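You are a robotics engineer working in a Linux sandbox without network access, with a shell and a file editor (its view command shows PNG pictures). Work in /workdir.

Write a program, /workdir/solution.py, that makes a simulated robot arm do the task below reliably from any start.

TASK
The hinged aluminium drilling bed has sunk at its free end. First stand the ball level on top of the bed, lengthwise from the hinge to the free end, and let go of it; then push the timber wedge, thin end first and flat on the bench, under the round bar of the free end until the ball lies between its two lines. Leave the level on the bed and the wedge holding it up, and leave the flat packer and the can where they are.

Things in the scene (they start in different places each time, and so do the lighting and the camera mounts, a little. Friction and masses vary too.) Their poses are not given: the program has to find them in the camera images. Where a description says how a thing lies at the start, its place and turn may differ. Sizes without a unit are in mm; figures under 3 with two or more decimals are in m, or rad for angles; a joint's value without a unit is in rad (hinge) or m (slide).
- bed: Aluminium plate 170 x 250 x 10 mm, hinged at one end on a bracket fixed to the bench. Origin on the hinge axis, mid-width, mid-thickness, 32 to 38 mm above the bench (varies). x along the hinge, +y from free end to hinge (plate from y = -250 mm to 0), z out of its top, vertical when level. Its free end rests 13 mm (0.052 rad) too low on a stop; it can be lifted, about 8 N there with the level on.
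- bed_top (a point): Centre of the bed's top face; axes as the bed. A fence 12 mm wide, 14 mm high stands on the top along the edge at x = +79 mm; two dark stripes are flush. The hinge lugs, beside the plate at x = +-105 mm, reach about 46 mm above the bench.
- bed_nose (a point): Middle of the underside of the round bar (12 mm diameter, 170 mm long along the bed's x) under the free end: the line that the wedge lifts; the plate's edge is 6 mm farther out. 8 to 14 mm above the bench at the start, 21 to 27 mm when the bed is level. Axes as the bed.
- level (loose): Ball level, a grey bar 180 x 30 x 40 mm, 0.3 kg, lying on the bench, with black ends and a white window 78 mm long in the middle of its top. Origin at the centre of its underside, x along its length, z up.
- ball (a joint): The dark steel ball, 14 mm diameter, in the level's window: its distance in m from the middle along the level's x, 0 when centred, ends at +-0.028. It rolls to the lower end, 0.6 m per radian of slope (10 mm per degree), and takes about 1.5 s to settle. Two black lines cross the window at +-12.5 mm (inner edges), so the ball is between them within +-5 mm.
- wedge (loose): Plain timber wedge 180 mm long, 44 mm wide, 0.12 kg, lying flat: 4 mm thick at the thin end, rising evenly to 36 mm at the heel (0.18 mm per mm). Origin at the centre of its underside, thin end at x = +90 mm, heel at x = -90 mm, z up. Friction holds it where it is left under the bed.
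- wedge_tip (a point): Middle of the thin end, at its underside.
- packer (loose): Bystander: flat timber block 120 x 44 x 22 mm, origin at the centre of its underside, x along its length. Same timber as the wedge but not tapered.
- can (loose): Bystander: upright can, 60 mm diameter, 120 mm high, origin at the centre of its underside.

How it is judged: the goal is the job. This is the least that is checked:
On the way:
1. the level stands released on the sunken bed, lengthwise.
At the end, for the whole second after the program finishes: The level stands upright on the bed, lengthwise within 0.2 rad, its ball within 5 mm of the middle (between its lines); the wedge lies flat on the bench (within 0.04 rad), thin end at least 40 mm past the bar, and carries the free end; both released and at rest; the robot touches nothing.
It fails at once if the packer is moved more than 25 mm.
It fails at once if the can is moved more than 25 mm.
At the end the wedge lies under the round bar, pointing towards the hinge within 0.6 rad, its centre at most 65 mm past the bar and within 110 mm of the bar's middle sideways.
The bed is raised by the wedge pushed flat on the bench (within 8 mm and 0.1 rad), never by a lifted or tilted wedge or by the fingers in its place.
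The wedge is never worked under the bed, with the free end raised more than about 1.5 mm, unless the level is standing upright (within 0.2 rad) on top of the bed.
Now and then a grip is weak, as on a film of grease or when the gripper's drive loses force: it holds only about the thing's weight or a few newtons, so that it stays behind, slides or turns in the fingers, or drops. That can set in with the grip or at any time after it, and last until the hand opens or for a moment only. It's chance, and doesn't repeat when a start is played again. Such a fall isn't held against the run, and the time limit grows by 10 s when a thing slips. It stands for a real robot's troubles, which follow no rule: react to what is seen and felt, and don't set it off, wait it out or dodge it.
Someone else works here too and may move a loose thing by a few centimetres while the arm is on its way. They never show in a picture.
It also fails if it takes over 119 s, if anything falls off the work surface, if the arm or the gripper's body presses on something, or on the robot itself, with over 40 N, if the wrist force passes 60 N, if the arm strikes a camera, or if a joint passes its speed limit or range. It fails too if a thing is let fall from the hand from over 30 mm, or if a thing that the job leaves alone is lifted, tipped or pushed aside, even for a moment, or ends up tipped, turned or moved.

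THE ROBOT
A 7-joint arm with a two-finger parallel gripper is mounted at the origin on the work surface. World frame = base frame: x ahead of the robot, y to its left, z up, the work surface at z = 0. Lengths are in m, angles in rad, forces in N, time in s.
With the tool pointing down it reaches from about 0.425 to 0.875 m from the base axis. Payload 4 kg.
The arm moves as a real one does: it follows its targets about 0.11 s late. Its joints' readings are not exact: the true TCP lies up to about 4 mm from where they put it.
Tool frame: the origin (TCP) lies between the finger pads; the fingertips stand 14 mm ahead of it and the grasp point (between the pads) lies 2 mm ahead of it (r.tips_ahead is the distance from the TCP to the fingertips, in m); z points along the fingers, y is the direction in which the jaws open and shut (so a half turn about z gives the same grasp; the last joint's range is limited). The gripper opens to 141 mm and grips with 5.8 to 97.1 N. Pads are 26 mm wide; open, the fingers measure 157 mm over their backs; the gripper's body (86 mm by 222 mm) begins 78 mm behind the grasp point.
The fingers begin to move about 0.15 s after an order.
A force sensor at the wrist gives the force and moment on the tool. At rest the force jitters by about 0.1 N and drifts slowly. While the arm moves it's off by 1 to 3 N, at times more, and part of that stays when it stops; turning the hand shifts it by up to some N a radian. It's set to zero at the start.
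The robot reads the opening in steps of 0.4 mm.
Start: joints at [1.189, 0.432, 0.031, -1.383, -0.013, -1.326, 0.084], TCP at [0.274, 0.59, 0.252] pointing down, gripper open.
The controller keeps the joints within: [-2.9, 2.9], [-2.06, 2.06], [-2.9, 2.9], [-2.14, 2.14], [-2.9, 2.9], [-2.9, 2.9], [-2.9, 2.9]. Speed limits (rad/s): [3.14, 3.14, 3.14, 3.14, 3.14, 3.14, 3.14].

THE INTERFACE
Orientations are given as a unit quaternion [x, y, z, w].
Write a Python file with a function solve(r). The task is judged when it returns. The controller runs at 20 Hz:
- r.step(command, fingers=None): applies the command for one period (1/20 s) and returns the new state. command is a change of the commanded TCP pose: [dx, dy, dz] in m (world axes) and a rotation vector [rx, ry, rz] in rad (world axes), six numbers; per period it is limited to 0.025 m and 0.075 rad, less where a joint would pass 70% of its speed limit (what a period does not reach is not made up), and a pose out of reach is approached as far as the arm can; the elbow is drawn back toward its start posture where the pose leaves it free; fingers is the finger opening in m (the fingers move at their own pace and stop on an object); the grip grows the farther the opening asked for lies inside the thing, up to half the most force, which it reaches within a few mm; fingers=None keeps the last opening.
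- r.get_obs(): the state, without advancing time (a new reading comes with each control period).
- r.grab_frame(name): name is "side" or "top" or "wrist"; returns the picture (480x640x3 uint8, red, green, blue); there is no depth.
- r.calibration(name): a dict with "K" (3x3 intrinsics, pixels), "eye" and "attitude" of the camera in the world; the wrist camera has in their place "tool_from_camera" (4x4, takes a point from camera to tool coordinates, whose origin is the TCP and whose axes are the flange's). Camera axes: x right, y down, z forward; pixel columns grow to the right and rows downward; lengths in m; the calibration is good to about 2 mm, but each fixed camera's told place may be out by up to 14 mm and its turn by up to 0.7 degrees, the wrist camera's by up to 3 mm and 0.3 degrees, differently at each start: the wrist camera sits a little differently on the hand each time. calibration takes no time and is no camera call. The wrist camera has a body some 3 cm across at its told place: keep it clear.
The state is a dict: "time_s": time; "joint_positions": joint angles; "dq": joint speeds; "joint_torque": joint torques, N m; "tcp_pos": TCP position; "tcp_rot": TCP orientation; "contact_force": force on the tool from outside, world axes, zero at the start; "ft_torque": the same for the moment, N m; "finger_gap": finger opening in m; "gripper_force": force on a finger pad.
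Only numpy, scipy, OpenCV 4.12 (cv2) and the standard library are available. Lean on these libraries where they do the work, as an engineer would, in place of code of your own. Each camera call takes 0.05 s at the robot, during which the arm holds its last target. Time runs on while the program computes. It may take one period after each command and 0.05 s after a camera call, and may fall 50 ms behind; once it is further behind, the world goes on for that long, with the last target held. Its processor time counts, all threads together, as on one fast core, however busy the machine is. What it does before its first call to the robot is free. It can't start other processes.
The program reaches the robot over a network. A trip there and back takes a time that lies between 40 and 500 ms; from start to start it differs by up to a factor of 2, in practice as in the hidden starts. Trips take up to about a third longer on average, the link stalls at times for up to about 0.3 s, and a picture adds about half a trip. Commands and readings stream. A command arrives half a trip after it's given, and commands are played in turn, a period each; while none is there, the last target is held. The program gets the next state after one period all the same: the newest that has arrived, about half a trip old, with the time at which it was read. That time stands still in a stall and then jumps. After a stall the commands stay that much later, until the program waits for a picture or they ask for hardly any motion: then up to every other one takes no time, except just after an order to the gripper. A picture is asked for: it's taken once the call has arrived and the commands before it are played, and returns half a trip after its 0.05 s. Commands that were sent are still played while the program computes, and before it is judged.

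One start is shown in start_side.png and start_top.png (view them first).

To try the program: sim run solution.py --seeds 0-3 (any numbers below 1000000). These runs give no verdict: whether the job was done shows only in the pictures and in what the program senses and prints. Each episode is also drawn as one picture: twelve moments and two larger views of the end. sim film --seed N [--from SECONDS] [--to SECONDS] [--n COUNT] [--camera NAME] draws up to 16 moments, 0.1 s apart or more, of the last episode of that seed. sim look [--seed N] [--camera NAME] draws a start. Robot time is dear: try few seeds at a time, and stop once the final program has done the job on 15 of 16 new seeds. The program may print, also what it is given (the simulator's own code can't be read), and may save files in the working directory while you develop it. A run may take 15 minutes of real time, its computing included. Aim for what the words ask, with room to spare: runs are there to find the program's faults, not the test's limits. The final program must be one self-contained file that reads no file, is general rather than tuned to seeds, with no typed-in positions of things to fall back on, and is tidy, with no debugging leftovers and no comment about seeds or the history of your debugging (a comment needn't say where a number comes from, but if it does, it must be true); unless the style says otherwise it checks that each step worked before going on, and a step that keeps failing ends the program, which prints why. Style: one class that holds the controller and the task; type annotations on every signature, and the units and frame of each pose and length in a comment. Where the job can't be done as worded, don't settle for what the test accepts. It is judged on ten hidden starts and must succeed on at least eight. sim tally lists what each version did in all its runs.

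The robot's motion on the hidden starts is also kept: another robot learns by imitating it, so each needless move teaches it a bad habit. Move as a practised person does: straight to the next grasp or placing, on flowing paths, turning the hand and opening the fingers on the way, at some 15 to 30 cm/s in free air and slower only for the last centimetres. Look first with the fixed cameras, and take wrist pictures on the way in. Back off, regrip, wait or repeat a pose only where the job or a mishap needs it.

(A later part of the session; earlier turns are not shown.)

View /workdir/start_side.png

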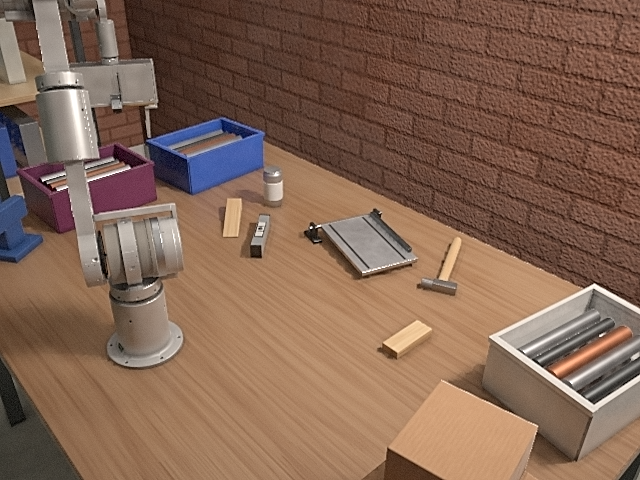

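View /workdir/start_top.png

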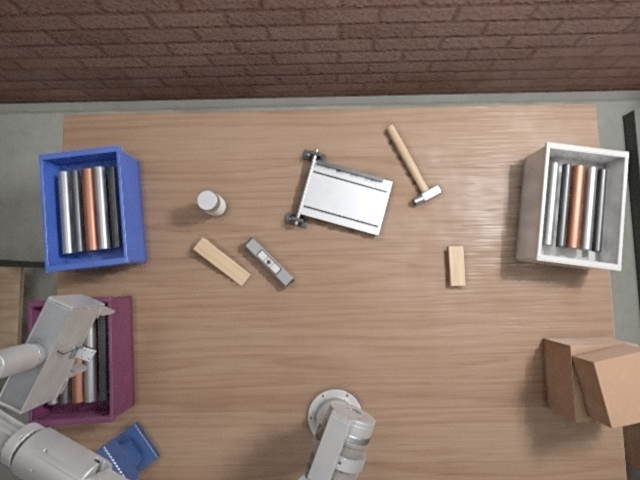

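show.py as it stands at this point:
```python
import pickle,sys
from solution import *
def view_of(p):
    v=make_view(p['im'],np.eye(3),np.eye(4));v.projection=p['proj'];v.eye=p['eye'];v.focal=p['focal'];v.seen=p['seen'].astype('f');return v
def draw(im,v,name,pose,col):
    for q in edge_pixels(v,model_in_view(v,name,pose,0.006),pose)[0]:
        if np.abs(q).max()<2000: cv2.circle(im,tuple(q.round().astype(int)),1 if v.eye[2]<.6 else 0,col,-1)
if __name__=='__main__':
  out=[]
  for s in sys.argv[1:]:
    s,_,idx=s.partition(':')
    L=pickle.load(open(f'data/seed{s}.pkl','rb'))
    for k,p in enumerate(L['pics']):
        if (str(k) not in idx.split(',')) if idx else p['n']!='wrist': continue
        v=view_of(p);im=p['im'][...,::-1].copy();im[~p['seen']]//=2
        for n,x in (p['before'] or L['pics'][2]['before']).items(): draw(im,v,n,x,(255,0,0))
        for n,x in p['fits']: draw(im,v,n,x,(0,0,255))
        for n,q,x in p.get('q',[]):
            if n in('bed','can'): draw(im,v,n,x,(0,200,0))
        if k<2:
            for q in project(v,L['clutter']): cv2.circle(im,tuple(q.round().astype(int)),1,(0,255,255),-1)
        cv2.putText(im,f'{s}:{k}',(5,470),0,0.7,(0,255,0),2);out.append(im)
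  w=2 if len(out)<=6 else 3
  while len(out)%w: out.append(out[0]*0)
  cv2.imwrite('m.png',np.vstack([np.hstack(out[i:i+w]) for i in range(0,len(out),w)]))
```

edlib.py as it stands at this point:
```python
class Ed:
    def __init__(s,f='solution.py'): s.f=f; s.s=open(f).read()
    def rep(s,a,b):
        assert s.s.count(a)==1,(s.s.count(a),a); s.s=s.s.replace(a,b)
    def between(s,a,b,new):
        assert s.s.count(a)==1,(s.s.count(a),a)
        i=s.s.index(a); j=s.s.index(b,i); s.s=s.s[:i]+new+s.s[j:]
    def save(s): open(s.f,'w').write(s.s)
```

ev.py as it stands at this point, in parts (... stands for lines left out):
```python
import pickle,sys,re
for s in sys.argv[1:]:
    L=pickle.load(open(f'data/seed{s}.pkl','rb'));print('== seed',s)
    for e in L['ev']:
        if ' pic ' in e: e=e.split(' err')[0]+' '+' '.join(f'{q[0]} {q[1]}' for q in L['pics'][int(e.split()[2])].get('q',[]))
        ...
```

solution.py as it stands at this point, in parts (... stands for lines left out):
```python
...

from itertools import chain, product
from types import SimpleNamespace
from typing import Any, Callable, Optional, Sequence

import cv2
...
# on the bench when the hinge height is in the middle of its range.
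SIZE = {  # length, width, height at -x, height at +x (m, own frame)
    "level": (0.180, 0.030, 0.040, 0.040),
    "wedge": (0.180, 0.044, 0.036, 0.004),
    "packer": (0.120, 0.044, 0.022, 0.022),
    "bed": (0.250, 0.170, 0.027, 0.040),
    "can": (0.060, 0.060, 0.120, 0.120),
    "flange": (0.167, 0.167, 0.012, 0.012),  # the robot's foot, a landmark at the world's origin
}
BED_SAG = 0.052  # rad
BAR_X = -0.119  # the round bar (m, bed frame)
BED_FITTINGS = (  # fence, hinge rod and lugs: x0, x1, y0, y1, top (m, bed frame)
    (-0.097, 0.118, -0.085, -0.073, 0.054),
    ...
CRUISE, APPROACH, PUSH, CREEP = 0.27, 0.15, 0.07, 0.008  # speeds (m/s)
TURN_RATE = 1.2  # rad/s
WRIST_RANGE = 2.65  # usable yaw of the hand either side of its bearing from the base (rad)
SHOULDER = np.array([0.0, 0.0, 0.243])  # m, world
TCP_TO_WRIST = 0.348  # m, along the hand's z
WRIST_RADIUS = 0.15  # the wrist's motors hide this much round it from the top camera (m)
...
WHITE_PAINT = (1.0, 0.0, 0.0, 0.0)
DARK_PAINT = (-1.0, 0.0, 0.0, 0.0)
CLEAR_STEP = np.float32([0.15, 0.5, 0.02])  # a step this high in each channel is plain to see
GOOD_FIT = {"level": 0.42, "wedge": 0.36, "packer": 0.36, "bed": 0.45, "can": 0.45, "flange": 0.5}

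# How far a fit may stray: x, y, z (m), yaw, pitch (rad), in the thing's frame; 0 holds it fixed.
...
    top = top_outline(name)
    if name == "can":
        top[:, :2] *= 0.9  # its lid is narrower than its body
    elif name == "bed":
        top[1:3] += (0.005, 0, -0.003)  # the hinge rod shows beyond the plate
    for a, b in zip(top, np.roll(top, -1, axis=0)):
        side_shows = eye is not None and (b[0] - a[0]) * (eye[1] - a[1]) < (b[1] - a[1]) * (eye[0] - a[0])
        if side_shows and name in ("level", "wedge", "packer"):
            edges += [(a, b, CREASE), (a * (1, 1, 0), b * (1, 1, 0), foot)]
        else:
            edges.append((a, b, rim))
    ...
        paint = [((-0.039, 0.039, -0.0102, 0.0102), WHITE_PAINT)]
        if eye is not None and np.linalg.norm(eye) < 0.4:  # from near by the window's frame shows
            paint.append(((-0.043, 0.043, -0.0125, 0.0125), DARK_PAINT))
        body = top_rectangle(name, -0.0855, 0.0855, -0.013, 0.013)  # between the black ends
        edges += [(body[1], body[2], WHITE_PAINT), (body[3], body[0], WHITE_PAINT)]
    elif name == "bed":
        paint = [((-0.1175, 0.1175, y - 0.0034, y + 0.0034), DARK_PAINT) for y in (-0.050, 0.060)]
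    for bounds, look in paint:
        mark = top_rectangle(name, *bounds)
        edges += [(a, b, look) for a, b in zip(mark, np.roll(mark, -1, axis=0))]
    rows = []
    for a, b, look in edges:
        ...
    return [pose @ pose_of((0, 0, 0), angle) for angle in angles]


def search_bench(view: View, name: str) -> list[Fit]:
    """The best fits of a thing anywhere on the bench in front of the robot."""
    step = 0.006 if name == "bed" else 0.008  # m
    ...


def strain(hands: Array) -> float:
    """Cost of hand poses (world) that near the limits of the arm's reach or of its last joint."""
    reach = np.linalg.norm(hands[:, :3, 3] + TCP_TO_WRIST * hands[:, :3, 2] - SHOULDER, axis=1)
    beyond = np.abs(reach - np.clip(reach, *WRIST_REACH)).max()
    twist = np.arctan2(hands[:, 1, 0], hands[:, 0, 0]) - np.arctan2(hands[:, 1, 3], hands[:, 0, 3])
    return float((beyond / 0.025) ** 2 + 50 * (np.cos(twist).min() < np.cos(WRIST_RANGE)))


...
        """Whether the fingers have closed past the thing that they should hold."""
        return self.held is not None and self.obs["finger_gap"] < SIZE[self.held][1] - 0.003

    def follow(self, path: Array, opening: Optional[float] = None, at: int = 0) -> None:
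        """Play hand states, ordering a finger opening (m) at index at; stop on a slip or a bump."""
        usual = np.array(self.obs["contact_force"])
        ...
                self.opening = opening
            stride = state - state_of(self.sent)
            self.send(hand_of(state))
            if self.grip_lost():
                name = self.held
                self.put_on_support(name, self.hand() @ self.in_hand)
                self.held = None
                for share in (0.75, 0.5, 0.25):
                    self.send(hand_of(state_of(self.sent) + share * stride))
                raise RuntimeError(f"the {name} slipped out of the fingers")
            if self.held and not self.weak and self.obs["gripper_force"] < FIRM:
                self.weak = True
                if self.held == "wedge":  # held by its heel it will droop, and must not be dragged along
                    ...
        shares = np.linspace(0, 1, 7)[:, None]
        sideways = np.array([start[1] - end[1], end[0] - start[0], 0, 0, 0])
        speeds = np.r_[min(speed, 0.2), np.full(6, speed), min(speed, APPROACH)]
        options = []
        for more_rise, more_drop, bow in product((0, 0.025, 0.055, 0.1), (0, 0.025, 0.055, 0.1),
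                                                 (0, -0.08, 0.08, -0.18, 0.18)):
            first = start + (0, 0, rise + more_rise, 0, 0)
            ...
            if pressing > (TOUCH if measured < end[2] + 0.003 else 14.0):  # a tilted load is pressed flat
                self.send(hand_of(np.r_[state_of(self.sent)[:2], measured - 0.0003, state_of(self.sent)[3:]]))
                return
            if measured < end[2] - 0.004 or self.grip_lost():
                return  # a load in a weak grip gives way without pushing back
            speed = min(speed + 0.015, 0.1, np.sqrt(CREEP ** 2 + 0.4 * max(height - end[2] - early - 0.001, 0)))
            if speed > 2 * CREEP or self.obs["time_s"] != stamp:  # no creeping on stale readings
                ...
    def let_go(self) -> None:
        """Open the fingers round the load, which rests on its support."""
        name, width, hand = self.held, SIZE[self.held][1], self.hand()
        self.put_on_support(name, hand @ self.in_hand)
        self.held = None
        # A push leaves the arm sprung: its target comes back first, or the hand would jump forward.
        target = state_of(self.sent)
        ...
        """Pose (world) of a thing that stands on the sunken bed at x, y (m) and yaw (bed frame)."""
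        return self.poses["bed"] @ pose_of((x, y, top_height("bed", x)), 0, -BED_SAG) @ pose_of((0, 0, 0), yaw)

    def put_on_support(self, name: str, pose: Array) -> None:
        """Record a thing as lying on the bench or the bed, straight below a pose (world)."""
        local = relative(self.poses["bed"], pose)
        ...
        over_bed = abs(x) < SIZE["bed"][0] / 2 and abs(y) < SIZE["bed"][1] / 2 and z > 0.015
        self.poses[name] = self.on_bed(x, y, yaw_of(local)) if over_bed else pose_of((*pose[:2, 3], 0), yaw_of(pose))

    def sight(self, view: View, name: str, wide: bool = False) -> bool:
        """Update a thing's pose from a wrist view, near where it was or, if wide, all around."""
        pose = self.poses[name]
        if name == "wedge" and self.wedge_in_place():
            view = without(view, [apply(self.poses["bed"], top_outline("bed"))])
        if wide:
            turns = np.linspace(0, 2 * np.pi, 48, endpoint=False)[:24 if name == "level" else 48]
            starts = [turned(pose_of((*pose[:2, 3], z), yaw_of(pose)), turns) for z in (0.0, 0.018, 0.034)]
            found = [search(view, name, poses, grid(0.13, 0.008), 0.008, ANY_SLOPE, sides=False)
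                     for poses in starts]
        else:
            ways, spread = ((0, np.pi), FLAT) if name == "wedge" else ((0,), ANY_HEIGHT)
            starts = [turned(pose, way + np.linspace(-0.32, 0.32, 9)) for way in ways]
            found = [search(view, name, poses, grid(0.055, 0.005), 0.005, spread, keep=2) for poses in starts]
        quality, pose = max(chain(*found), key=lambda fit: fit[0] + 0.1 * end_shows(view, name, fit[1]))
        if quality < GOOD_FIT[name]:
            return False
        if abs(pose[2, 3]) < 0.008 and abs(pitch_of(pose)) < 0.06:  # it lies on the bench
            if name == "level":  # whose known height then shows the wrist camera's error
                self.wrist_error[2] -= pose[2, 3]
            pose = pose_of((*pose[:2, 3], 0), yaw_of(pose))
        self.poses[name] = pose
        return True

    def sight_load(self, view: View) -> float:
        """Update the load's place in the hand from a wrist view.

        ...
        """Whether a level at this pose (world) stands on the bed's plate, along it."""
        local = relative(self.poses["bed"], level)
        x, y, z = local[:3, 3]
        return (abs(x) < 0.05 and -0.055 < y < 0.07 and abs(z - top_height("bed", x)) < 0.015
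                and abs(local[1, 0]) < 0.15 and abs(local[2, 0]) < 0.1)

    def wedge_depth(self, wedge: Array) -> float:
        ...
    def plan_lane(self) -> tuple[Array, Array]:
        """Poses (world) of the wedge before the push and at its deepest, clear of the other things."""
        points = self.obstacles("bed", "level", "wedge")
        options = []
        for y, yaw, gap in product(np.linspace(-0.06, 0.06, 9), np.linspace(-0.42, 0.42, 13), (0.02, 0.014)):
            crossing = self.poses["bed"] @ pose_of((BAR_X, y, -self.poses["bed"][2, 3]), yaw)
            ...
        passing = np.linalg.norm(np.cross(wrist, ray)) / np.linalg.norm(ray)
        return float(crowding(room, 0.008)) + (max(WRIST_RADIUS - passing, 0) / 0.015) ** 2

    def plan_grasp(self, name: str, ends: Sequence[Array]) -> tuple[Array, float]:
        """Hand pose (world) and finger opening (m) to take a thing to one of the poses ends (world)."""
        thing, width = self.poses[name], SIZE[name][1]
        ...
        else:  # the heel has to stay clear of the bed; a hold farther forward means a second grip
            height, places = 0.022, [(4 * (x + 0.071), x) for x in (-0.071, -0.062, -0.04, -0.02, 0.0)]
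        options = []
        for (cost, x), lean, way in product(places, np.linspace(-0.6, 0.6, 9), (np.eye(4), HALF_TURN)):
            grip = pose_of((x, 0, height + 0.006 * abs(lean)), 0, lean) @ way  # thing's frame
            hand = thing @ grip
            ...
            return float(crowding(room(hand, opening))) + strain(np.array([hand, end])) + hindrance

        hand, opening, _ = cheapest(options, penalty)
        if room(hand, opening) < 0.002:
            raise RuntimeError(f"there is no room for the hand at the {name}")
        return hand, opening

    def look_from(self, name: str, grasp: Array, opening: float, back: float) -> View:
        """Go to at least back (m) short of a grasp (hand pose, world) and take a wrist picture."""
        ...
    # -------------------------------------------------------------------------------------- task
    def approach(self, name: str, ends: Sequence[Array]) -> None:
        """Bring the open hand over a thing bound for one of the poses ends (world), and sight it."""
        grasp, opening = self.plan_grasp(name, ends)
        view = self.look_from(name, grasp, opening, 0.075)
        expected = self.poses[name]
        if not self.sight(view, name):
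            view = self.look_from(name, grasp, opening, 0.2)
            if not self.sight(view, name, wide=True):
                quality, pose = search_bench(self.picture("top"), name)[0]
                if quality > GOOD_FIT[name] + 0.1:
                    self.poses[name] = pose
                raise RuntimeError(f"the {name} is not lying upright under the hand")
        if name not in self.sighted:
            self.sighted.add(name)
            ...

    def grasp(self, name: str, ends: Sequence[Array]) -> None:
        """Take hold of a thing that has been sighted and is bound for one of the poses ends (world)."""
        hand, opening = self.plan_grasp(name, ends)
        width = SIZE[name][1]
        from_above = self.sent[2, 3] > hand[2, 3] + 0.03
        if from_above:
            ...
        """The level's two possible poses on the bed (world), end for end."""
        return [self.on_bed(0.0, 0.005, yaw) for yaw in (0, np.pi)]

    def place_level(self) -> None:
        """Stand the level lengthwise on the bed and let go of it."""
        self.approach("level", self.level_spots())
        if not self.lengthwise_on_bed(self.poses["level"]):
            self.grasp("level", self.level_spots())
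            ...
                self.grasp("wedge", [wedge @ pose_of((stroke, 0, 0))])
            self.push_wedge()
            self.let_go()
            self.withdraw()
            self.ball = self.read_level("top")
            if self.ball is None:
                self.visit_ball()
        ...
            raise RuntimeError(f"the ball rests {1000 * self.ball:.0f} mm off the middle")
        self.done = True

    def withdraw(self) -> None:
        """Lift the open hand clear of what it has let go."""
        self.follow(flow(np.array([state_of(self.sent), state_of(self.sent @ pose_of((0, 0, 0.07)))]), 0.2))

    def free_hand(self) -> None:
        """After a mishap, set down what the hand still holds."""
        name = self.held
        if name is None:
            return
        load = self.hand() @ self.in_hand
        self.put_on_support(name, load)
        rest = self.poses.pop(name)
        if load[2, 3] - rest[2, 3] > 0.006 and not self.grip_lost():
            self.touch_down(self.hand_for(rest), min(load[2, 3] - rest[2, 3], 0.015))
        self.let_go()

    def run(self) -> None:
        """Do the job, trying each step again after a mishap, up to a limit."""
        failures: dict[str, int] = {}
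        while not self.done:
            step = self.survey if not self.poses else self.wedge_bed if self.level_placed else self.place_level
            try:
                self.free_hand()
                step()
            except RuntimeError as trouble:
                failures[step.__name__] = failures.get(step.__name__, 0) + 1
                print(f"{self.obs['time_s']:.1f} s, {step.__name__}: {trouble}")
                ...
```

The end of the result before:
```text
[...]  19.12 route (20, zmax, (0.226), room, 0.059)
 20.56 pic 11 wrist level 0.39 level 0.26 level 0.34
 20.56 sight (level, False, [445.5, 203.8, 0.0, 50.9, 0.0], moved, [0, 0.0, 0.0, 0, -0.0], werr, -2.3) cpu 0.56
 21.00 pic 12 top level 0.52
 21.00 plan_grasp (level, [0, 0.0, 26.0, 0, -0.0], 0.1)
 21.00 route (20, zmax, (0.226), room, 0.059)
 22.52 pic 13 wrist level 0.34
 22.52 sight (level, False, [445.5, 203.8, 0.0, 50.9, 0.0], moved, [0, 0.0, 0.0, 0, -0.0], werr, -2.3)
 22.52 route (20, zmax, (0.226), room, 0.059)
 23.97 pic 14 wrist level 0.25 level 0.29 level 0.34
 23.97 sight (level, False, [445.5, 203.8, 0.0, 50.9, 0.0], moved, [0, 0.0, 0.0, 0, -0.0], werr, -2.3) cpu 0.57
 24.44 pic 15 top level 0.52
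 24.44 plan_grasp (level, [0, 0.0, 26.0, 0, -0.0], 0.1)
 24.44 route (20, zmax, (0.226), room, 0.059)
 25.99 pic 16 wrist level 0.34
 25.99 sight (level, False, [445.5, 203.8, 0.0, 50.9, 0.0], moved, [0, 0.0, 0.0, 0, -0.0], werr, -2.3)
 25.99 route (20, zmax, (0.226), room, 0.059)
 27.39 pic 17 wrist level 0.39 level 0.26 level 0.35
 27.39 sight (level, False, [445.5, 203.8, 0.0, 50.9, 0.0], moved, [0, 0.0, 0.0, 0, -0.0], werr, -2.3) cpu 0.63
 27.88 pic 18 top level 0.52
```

```bash
cd /workdir && python3 show.py 15:3,7 16:4,5 17:4,5
```

View /workdir/m.png

View /workdir/pics/film_37_15.png

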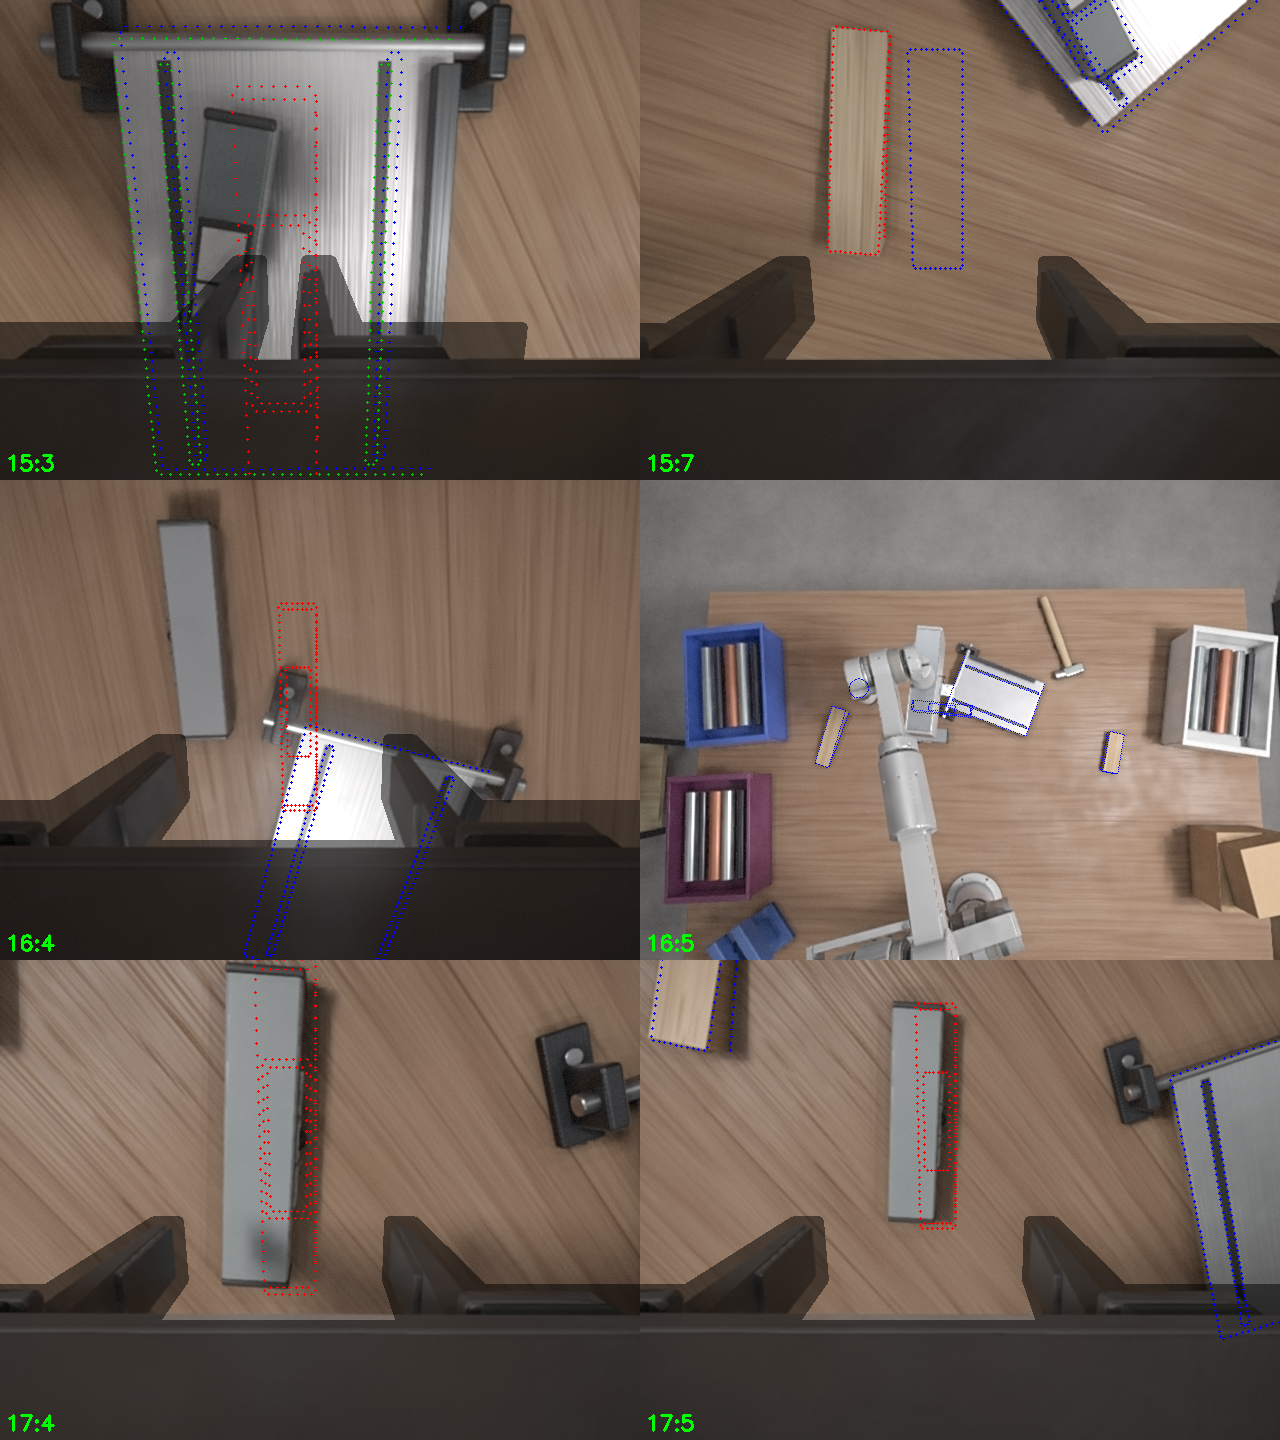

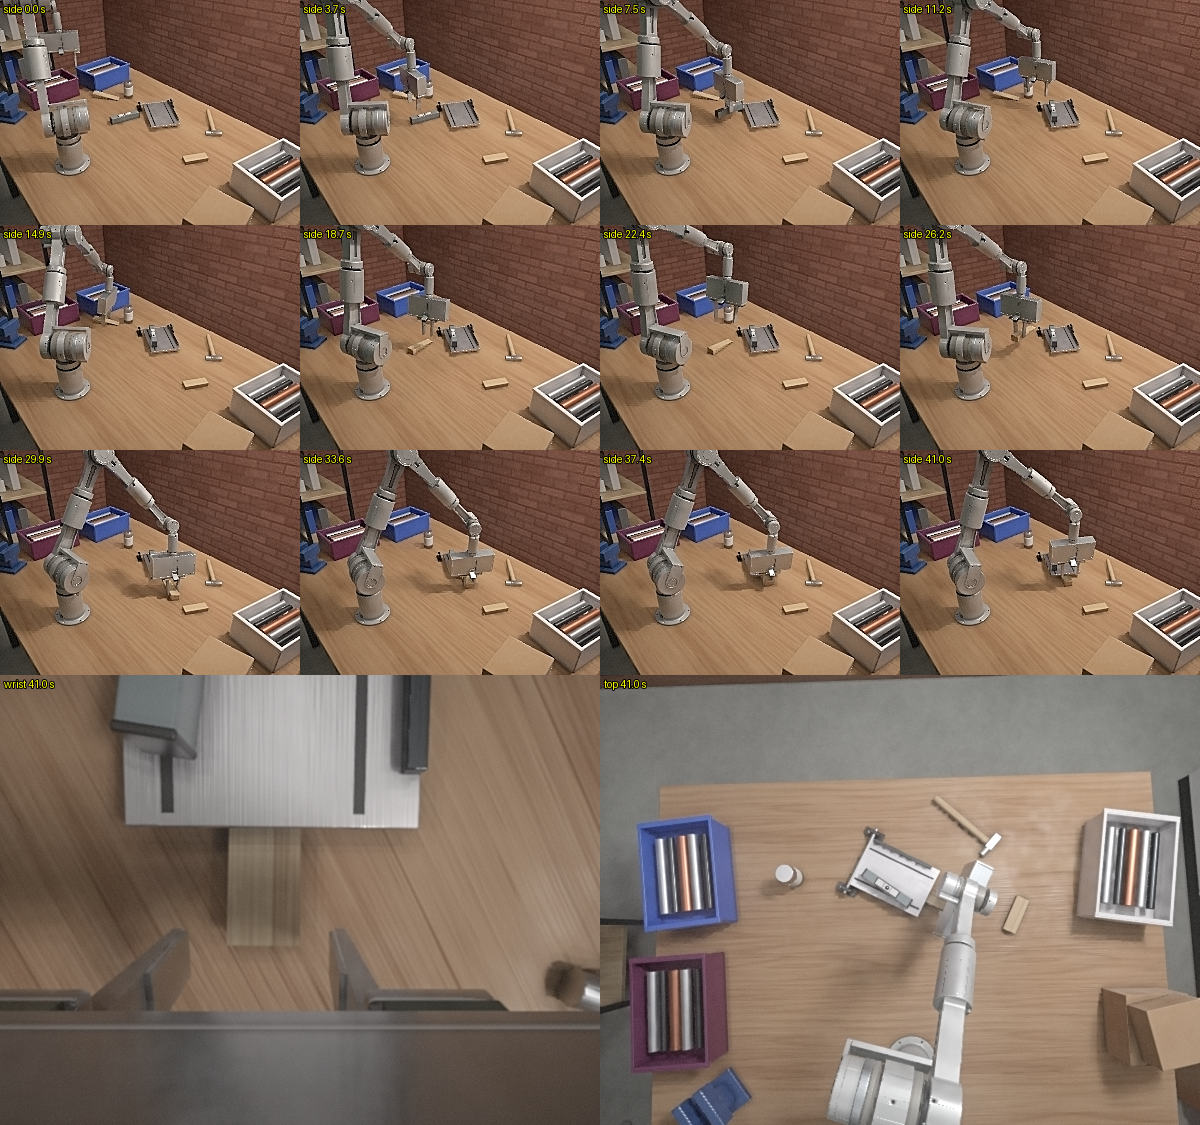

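```bash
cd /workdir && cp solution.py solution_before_fallen.py && cat > e21.py <<'E'
from edlib import Ed
e=Ed()
e.rep('''    "wedge": (0.180, 0.044, 0.036, 0.004),''','''    "fallen": (0.180, 0.040, 0.030, 0.030),  # the level on its side, after a drop
    "wedge": (0.180, 0.044, 0.036, 0.004),''')
e.rep('''BED_SAG = 0.052  # rad
''','''LEVEL_IN_FALLEN = np.array([  # the level's pose (m) in the fallen frame whose +y the window faces
    [1.0, 0.0, 0.0, 0.0], [0.0, 0.0, 1.0, -0.020], [0.0, -1.0, 0.0, 0.015], [0.0, 0.0, 0.0, 1.0]])
BED_SAG = 0.052  # rad
''')
e.rep('''GOOD_FIT = {"level": 0.42, "wedge": 0.36, "packer": 0.36, "bed": 0.45, "can": 0.45, "flange": 0.5}''',
'''GOOD_FIT = {"level": 0.42, "fallen": 0.42, "wedge": 0.36, "packer": 0.36, "bed": 0.45, "can": 0.45, "flange": 0.5}''')
e.rep('''if side_shows and name in ("level", "wedge", "packer"):''','''if side_shows and name in ("level", "fallen", "wedge", "packer"):''')
e.rep('''        body = top_rectangle(name, -0.0855, 0.0855, -0.013, 0.013)  # between the black ends
        edges += [(body[1], body[2], WHITE_PAINT), (body[3], body[0], WHITE_PAINT)]
    elif name == "bed":
        paint = [((-0.1175, 0.1175, y - 0.0034, y + 0.0034), DARK_PAINT) for y in (-0.050, 0.060)]
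''','''    elif name == "bed":
        paint = [((-0.1175, 0.1175, y - 0.0034, y + 0.0034), DARK_PAINT) for y in (-0.050, 0.060)]
    if name in ("level", "fallen"):
        body = top_rectangle(name, -0.0855, 0.0855, -0.013, 0.013)  # between the black ends
        edges += [(body[1], body[2], WHITE_PAINT), (body[3], body[0], WHITE_PAINT)]
''')
e.rep('''def search_bench(view''','''def search_near(view: View, name: str, pose: Array, wide: bool) -> Fit:
    """The best fit of a loose thing in a wrist view, near a pose (world) or, if wide, all around it."""
    if wide:  # it may lie on the bench, on the bed or against it
        turns = np.linspace(0, 2 * np.pi, 48, endpoint=False)[:48 if name == "wedge" else 24]
        starts = [turned(pose_of((*pose[:2, 3], z), yaw_of(pose)), turns) for z in (0.0, 0.018, 0.034)]
        found = [search(view, name, poses, grid(0.15, 0.008), 0.008, ANY_SLOPE, sides=False) for poses in starts]
    else:
        ways, spread = ((0, np.pi), FLAT) if name == "wedge" else ((0,), ANY_HEIGHT)
        starts = [turned(pose, way + np.linspace(-0.32, 0.32, 9)) for way in ways]
        found = [search(view, name, poses, grid(0.055, 0.005), 0.005, spread, keep=2) for poses in starts]
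    return max(chain(*found), key=lambda fit: fit[0] + 0.1 * end_shows(view, name, fit[1]))


def search_bench(view''')
e.between('''    def sight(self, view''','''    def sight_load''','''    def sight(self, view: View, name: str, wide: bool = False) -> bool:
        """Update a thing's pose from a wrist view, near where it was or, if wide, all around."""
        if name == "wedge" and self.wedge_in_place():
            view = without(view, [apply(self.poses["bed"], top_outline("bed"))])
        forms = ("level", "fallen") if name != "wedge" and self.sighted else (name,)
        fits = {form: search_near(view, form, self.poses[name], wide) for form in forms}
        form = max(fits, key=lambda form: fits[form][0])
        quality, pose = fits[form]
        if quality < GOOD_FIT[form]:
            return False
        if abs(pose[2, 3]) < 0.008 and abs(pitch_of(pose)) < 0.06:  # it lies on the bench
            if form == "level":  # whose known height then shows the wrist camera's error
                self.wrist_error[2] -= pose[2, 3]
            pose = pose_of((*pose[:2, 3], 0), yaw_of(pose))
        del self.poses[name]
        self.poses[form] = pose
        if form != name:
            self.level_placed = False
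            raise RuntimeError("the level has rolled over")
        return True

''')
e.rep('''    return float((beyond / 0.025) ** 2 + 50 * (np.cos(twist).min() < np.cos(WRIST_RANGE)))''',
'''    barred = np.cos(twist).min() < np.cos(WRIST_RANGE) or hands[:, 2, 2].min() < np.cos(MOST_LEAN)
    return float((beyond / 0.025) ** 2 + 50 * barred)''')
e.rep('''that near the limits of the arm's reach or of its last joint."""''','''that near the limits of the arm's reach, lean or last joint."""''')
e.rep('''SHOULDER = np''','''MOST_LEAN = 1.0  # of the hand from the vertical (rad)
GRIP_LEAN = 0.6  # most lean of the hand along a thing that it grips (rad)
SHOULDER = np''')
e.rep("np.linspace(-0.6, 0.6, 9), (np.eye(4), HALF_TURN))","GRIP_LEAN * np.linspace(-1, 1, 9), (np.eye(4), HALF_TURN))")
e.between('''    def plan_grasp(self''','''        options = []
        for (cost, x), lean''','''    def plan_grasp(self, name: str, ends: Sequence[Array]) -> tuple[Array, float, float]:
        """Hand pose (world), opening (m) and clearance (m) to take a thing to one of the poses ends (world)."""
        thing, width = self.poses[name], SIZE[name][1]
        points = self.obstacles(name)
        height = 0.026 if name == "level" else 0.022  # of the TCP (m, thing's frame)
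        if name == "wedge":  # the heel has to stay clear of the bed; a hold farther forward means a second grip
            places = [(4 * (x + 0.071), x) for x in (-0.071, -0.062, -0.04, -0.02, 0.0)]
        else:
            places = [(5 * abs(x), x) for x in np.linspace(-0.06, 0.06, 7)]
''')
e.rep('''        if room(hand, opening) < 0.002:
            raise RuntimeError(f"there is no room for the hand at the {name}")
        return hand, opening
''','''        return hand, opening, room(hand, opening)

    def plan_stand(self) -> Array:
        """A pose (world) that has the fallen level on one end, with room for the holds before and after."""
        fallen, points = self.poses["fallen"], self.obstacles("fallen")
        options = []
        for shift in grid(0.3, 0.06):
            spot = fallen[:3, 3] * (1, 1, 0) + shift
            free = np.linalg.norm(points[:, :2] - spot[:2], axis=1).min() - 0.03
            if spot[0] > 0.25 and 0.4 < np.linalg.norm(spot) < 0.7 and free > 0.03:
                cost = np.linalg.norm(shift) / CRUISE + 0.1 * crowding(free, 0.08)
                options += [(cost, (pose_of(spot + (0, 0, 0.09), yaw, -up * np.pi / 2), up))
                            for yaw, up in product(np.linspace(0, 2 * np.pi, 12, endpoint=False), (-1, 1))]

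        def penalty(option: tuple[Array, int]) -> float:
            """Cost of both holds for a standing pose (world) and the sign of x at its upper end."""
            stand, up = option
            cost = 0.0
            for things in ((fallen, stand), (stand @ LEVEL_IN_FALLEN,)):
                grips = turned(pose_of((0, 0, 0.027), 0, up * GRIP_LEAN), (0, np.pi))
                ways = [np.array([thing @ grip @ pose_of((0, 0, back)) for thing in things for back in (0, 0.1)])
                        for grip in grips]
                cost += min(strain(hands) + crowding(self.room(points, hands, 0.07).min()) for hands in ways)
            return float(cost)

        if not options:
            raise RuntimeError("there is no room to stand the level on its end")
        return cheapest(options, penalty)[0]
''')
e.rep('''        grasp, opening = self.plan_grasp(name, ends)
        view''','''        grasp, opening, _ = self.plan_grasp(name, ends)
        view''')
e.rep("quality > GOOD_FIT[name] + 0.1","quality > GOOD_FIT[name] + 0.2")
e.rep('f"the {name} is not lying upright under the hand"','f"the wrist camera does not show the {name}"')
e.rep('''        hand, opening = self.plan_grasp(name, ends)
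        width''','''        hand, opening, room = self.plan_grasp(name, ends)
        if room < 0.002:
            raise RuntimeError(f"there is no room for the hand at the {name}")
        width''')
e.rep('''    def place_level(self) -> None:
        """Stand the level lengthwise on the bed and let go of it."""
''','''    def upend_level(self) -> None:
        """Stand the fallen level on one end, from where a second hold can lay it down upright."""
        points = self.obstacles()
        looks = [side @ pose_of((0, 0, 0.015), way * np.pi / 2, way * 0.5) @ pose_of((-0.046, 0, 0.12))
                 for side in turned(self.poses["fallen"], (0, np.pi)) for way in (-1, 1)]
        self.leave_for(min(looks, key=lambda hand: effort(self.sent, hand) + strain(hand[None])
                           + crowding(self.room(points, hand[None], self.opening)[0])), self.opening)
        view = self.picture("wrist")
        if not self.sight(view, "fallen"):
            self.approach("fallen", [self.poses["fallen"]])
            return
        near, far = sorted(turned(self.poses["fallen"], (0, np.pi)), key=lambda side: -side[:3, 1] @ view.eye)
        self.poses["fallen"] = near if find_ball(view, near @ LEVEL_IN_FALLEN, 0.012)[0] > 0.45 else far
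        stand = self.plan_stand()
        self.grasp("fallen", [stand])
        self.follow(self.route(pose_of((0, 0, HOVER["level"])) @ self.hand_for(stand), rise=0.09))
        self.touch_down(self.hand_for(stand), 0.005)
        self.let_go()
        del self.poses["fallen"]
        self.poses["level"] = stand @ LEVEL_IN_FALLEN
        self.withdraw(0.13)

    def place_level(self) -> None:
        """Stand the level lengthwise on the bed and let go of it."""
''')
e.rep('''    def withdraw(self) -> None:
        """Lift the open hand clear of what it has let go."""
        self.follow(flow(np.array([state_of(self.sent), state_of(self.sent @ pose_of((0, 0, 0.07)))]), 0.2))''',
'''    def withdraw(self, distance: float) -> None:
        """Draw the open hand back along the fingers by distance (m), clear of what it has let go."""
        self.follow(flow(np.array([state_of(self.sent), state_of(self.sent @ pose_of((0, 0, distance)))]), 0.2))''')
e.rep("            self.withdraw()\n","            self.withdraw(0.07)\n")
e.rep('''            step = self.survey if not self.poses else self.wedge_bed if self.level_placed else self.place_level
            try:
                self.free_hand()
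                step()
''','''            step = self.free_hand if self.held else self.next_step()
            try:
                step()
''')
e.rep('''    def run(self) -> None:''','''    def next_step(self) -> Callable[[], None]:
        """The step that the state of the job calls for."""
        if self.held:
            return self.free_hand
        if not self.poses:
            return self.survey
        if "fallen" in self.poses:
            return self.upend_level
        return self.wedge_bed if self.level_placed else self.place_level

    def run(self) -> None:''')
e.rep("self.free_hand if self.held else self.next_step()","self.next_step()")
e.rep('''        if name is None:
            return
        load = self.hand() @ self.in_hand
        self.put_on_support(name, load)
        rest = self.poses.pop(name)
        if load[2, 3] - rest[2, 3] > 0.006 and not self.grip_lost():
''','''        load = self.hand() @ self.in_hand
        rest = self.support_under(load)
        if load[2, 3] - rest[2, 3] > 0.006 and not self.grip_lost():
''')
e.rep('''set down what the hand still holds."""
        name = self.held
''','''set down what the hand still holds."""
''')
e.between('''    def put_on_support''','''    def sight(self''','''    def support_under(self, pose: Array) -> Array:
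        """Pose (world) of a thing that lies on the bench or the bed, straight below a pose (world)."""
        local = relative(self.poses["bed"], pose)
        x, y, z = local[:3, 3]
        over_bed = abs(x) < SIZE["bed"][0] / 2 and abs(y) < SIZE["bed"][1] / 2 and z > 0.015
        return self.on_bed(x, y, yaw_of(local)) if over_bed else pose_of((*pose[:2, 3], 0), yaw_of(pose))

''')
e.rep('''        self.put_on_support(name, hand @ self.in_hand)
''','''        self.poses[name] = self.support_under(hand @ self.in_hand)
''')
e.rep('''                name = self.held
                self.put_on_support(name, self.hand() @ self.in_hand)
                self.held = None
                for share in (0.75, 0.5, 0.25):
                    self.send(hand_of(state_of(self.sent) + share * stride))
                raise RuntimeError(f"the {name} slipped out of the fingers")
''','''                self.lose_load(stride)
''')
e.rep('''    def follow(self, path''','''    def lose_load(self, stride: Array) -> NoReturn:
        """Note where the load has dropped, and brake from a stride (change of hand state per period)."""
        name, self.held = self.held, None
        self.poses[name] = self.support_under(self.hand() @ self.in_hand)
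        for share in (0.75, 0.5, 0.25):
            self.send(hand_of(state_of(self.sent) + share * stride))
        raise RuntimeError(f"the {name} slipped out of the fingers")

    def follow(self, path''')
e.rep("Callable, Optional","Callable, NoReturn, Optional")
e.rep('''            if measured < end[2] - 0.004 or self.grip_lost():
''','''            if self.grip_lost():
                self.lose_load(np.zeros(5))
            if measured < end[2] - 0.004:
''')
e.rep('''        return (abs(x) < 0.05 and -0.055 < y < 0.07 and abs(z - top_height("bed", x)) < 0.015
                and abs(local[1, 0]) < 0.15 and abs(local[2, 0]) < 0.1)''','''        return (abs(x) < 0.04 and abs(y) < 0.05 and abs(z - top_height("bed", x)) < 0.015
                and abs(local[1, 0]) < 0.1 and abs(local[2, 0]) < 0.1)''')
e.save()
E
python3 e21.py && cat > t15.py <<'E'
import pickle,time
from solution import *
from show import view_of
for s,k,wide in((16,3,0),(16,4,1),(17,3,0),(17,4,0),(17,5,1),(17,2,0),(17,2,1),(10,14,0)):
    L=pickle.load(open(f'data/seed{s}.pkl','rb'));p=L['pics'][k];v=view_of(p)
    for f in('level','fallen'):
        t=time.process_time();q,x=search_near(v,f,p['before']['level'],wide)
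        print(s,k,wide,f,round(q,2),np.round(x[:3,3]*1000),round(yaw_of(x),2),round(pitch_of(x),2),round(time.process_time()-t,2),[round(find_ball(v,y@LEVEL_IN_FALLEN,0.012)[0],2) for y in turned(x,(0,np.pi))] if f=='fallen' and q>.4 else '')
E
python3 t15.py
```

```text
16 3 0 level 0.18 [554.  89. -11.] 1.33 -0.0 0.17 
16 3 0 fallen 0.1 [534. 132.  -3.] 1.51 -0.0 0.05 
16 4 1 level 0.3 [490. 167. -13.] 1.51 0.02 0.69 
16 4 1 fallen 0.74 [485. 168.  -2.] 1.5 -0.02 0.5 [0.34, 0.08]
17 3 0 level 0.87 [403. 252.   1.] 0.81 -0.0 0.12 
17 3 0 fallen 0.41 [400. 256.   4.] 0.81 -0.0 0.04 [0.36, 0.17]
17 4 0 level 0.36 [455. 229.  46.] 0.83 -0.0 0.12 
17 4 0 fallen 0.78 [433. 214.   0.] 0.82 -0.0 0.05 [0.39, 0.26]
17 5 1 level 0.35 [428. 221.  -9.] 0.84 0.0 0.7 
17 5 1 fallen 0.8 [432. 217.   1.] -2.31 0.0 0.42 [0.39, 0.14]
17 2 0 level 0.87 [385. 271.   1.] 0.79 -0.0 0.14 
17 2 0 fallen 0.45 [382. 275.   5.] 0.79 -0.0 0.05 [0.36, 0.16]
17 2 1 level 0.87 [385. 271.   1.] 0.79 -0.0 0.81 
17 2 1 fallen 0.66 [356. 250. -63.] 0.79 0.01 0.48 [0.51, 0.39]
10 14 0 level 0.57 [639.  73.  42.] 1.11 -0.05 0.13 
10 14 0 fallen 0.19 [646.  71.  44.] 1.12 -0.05 0.05
```

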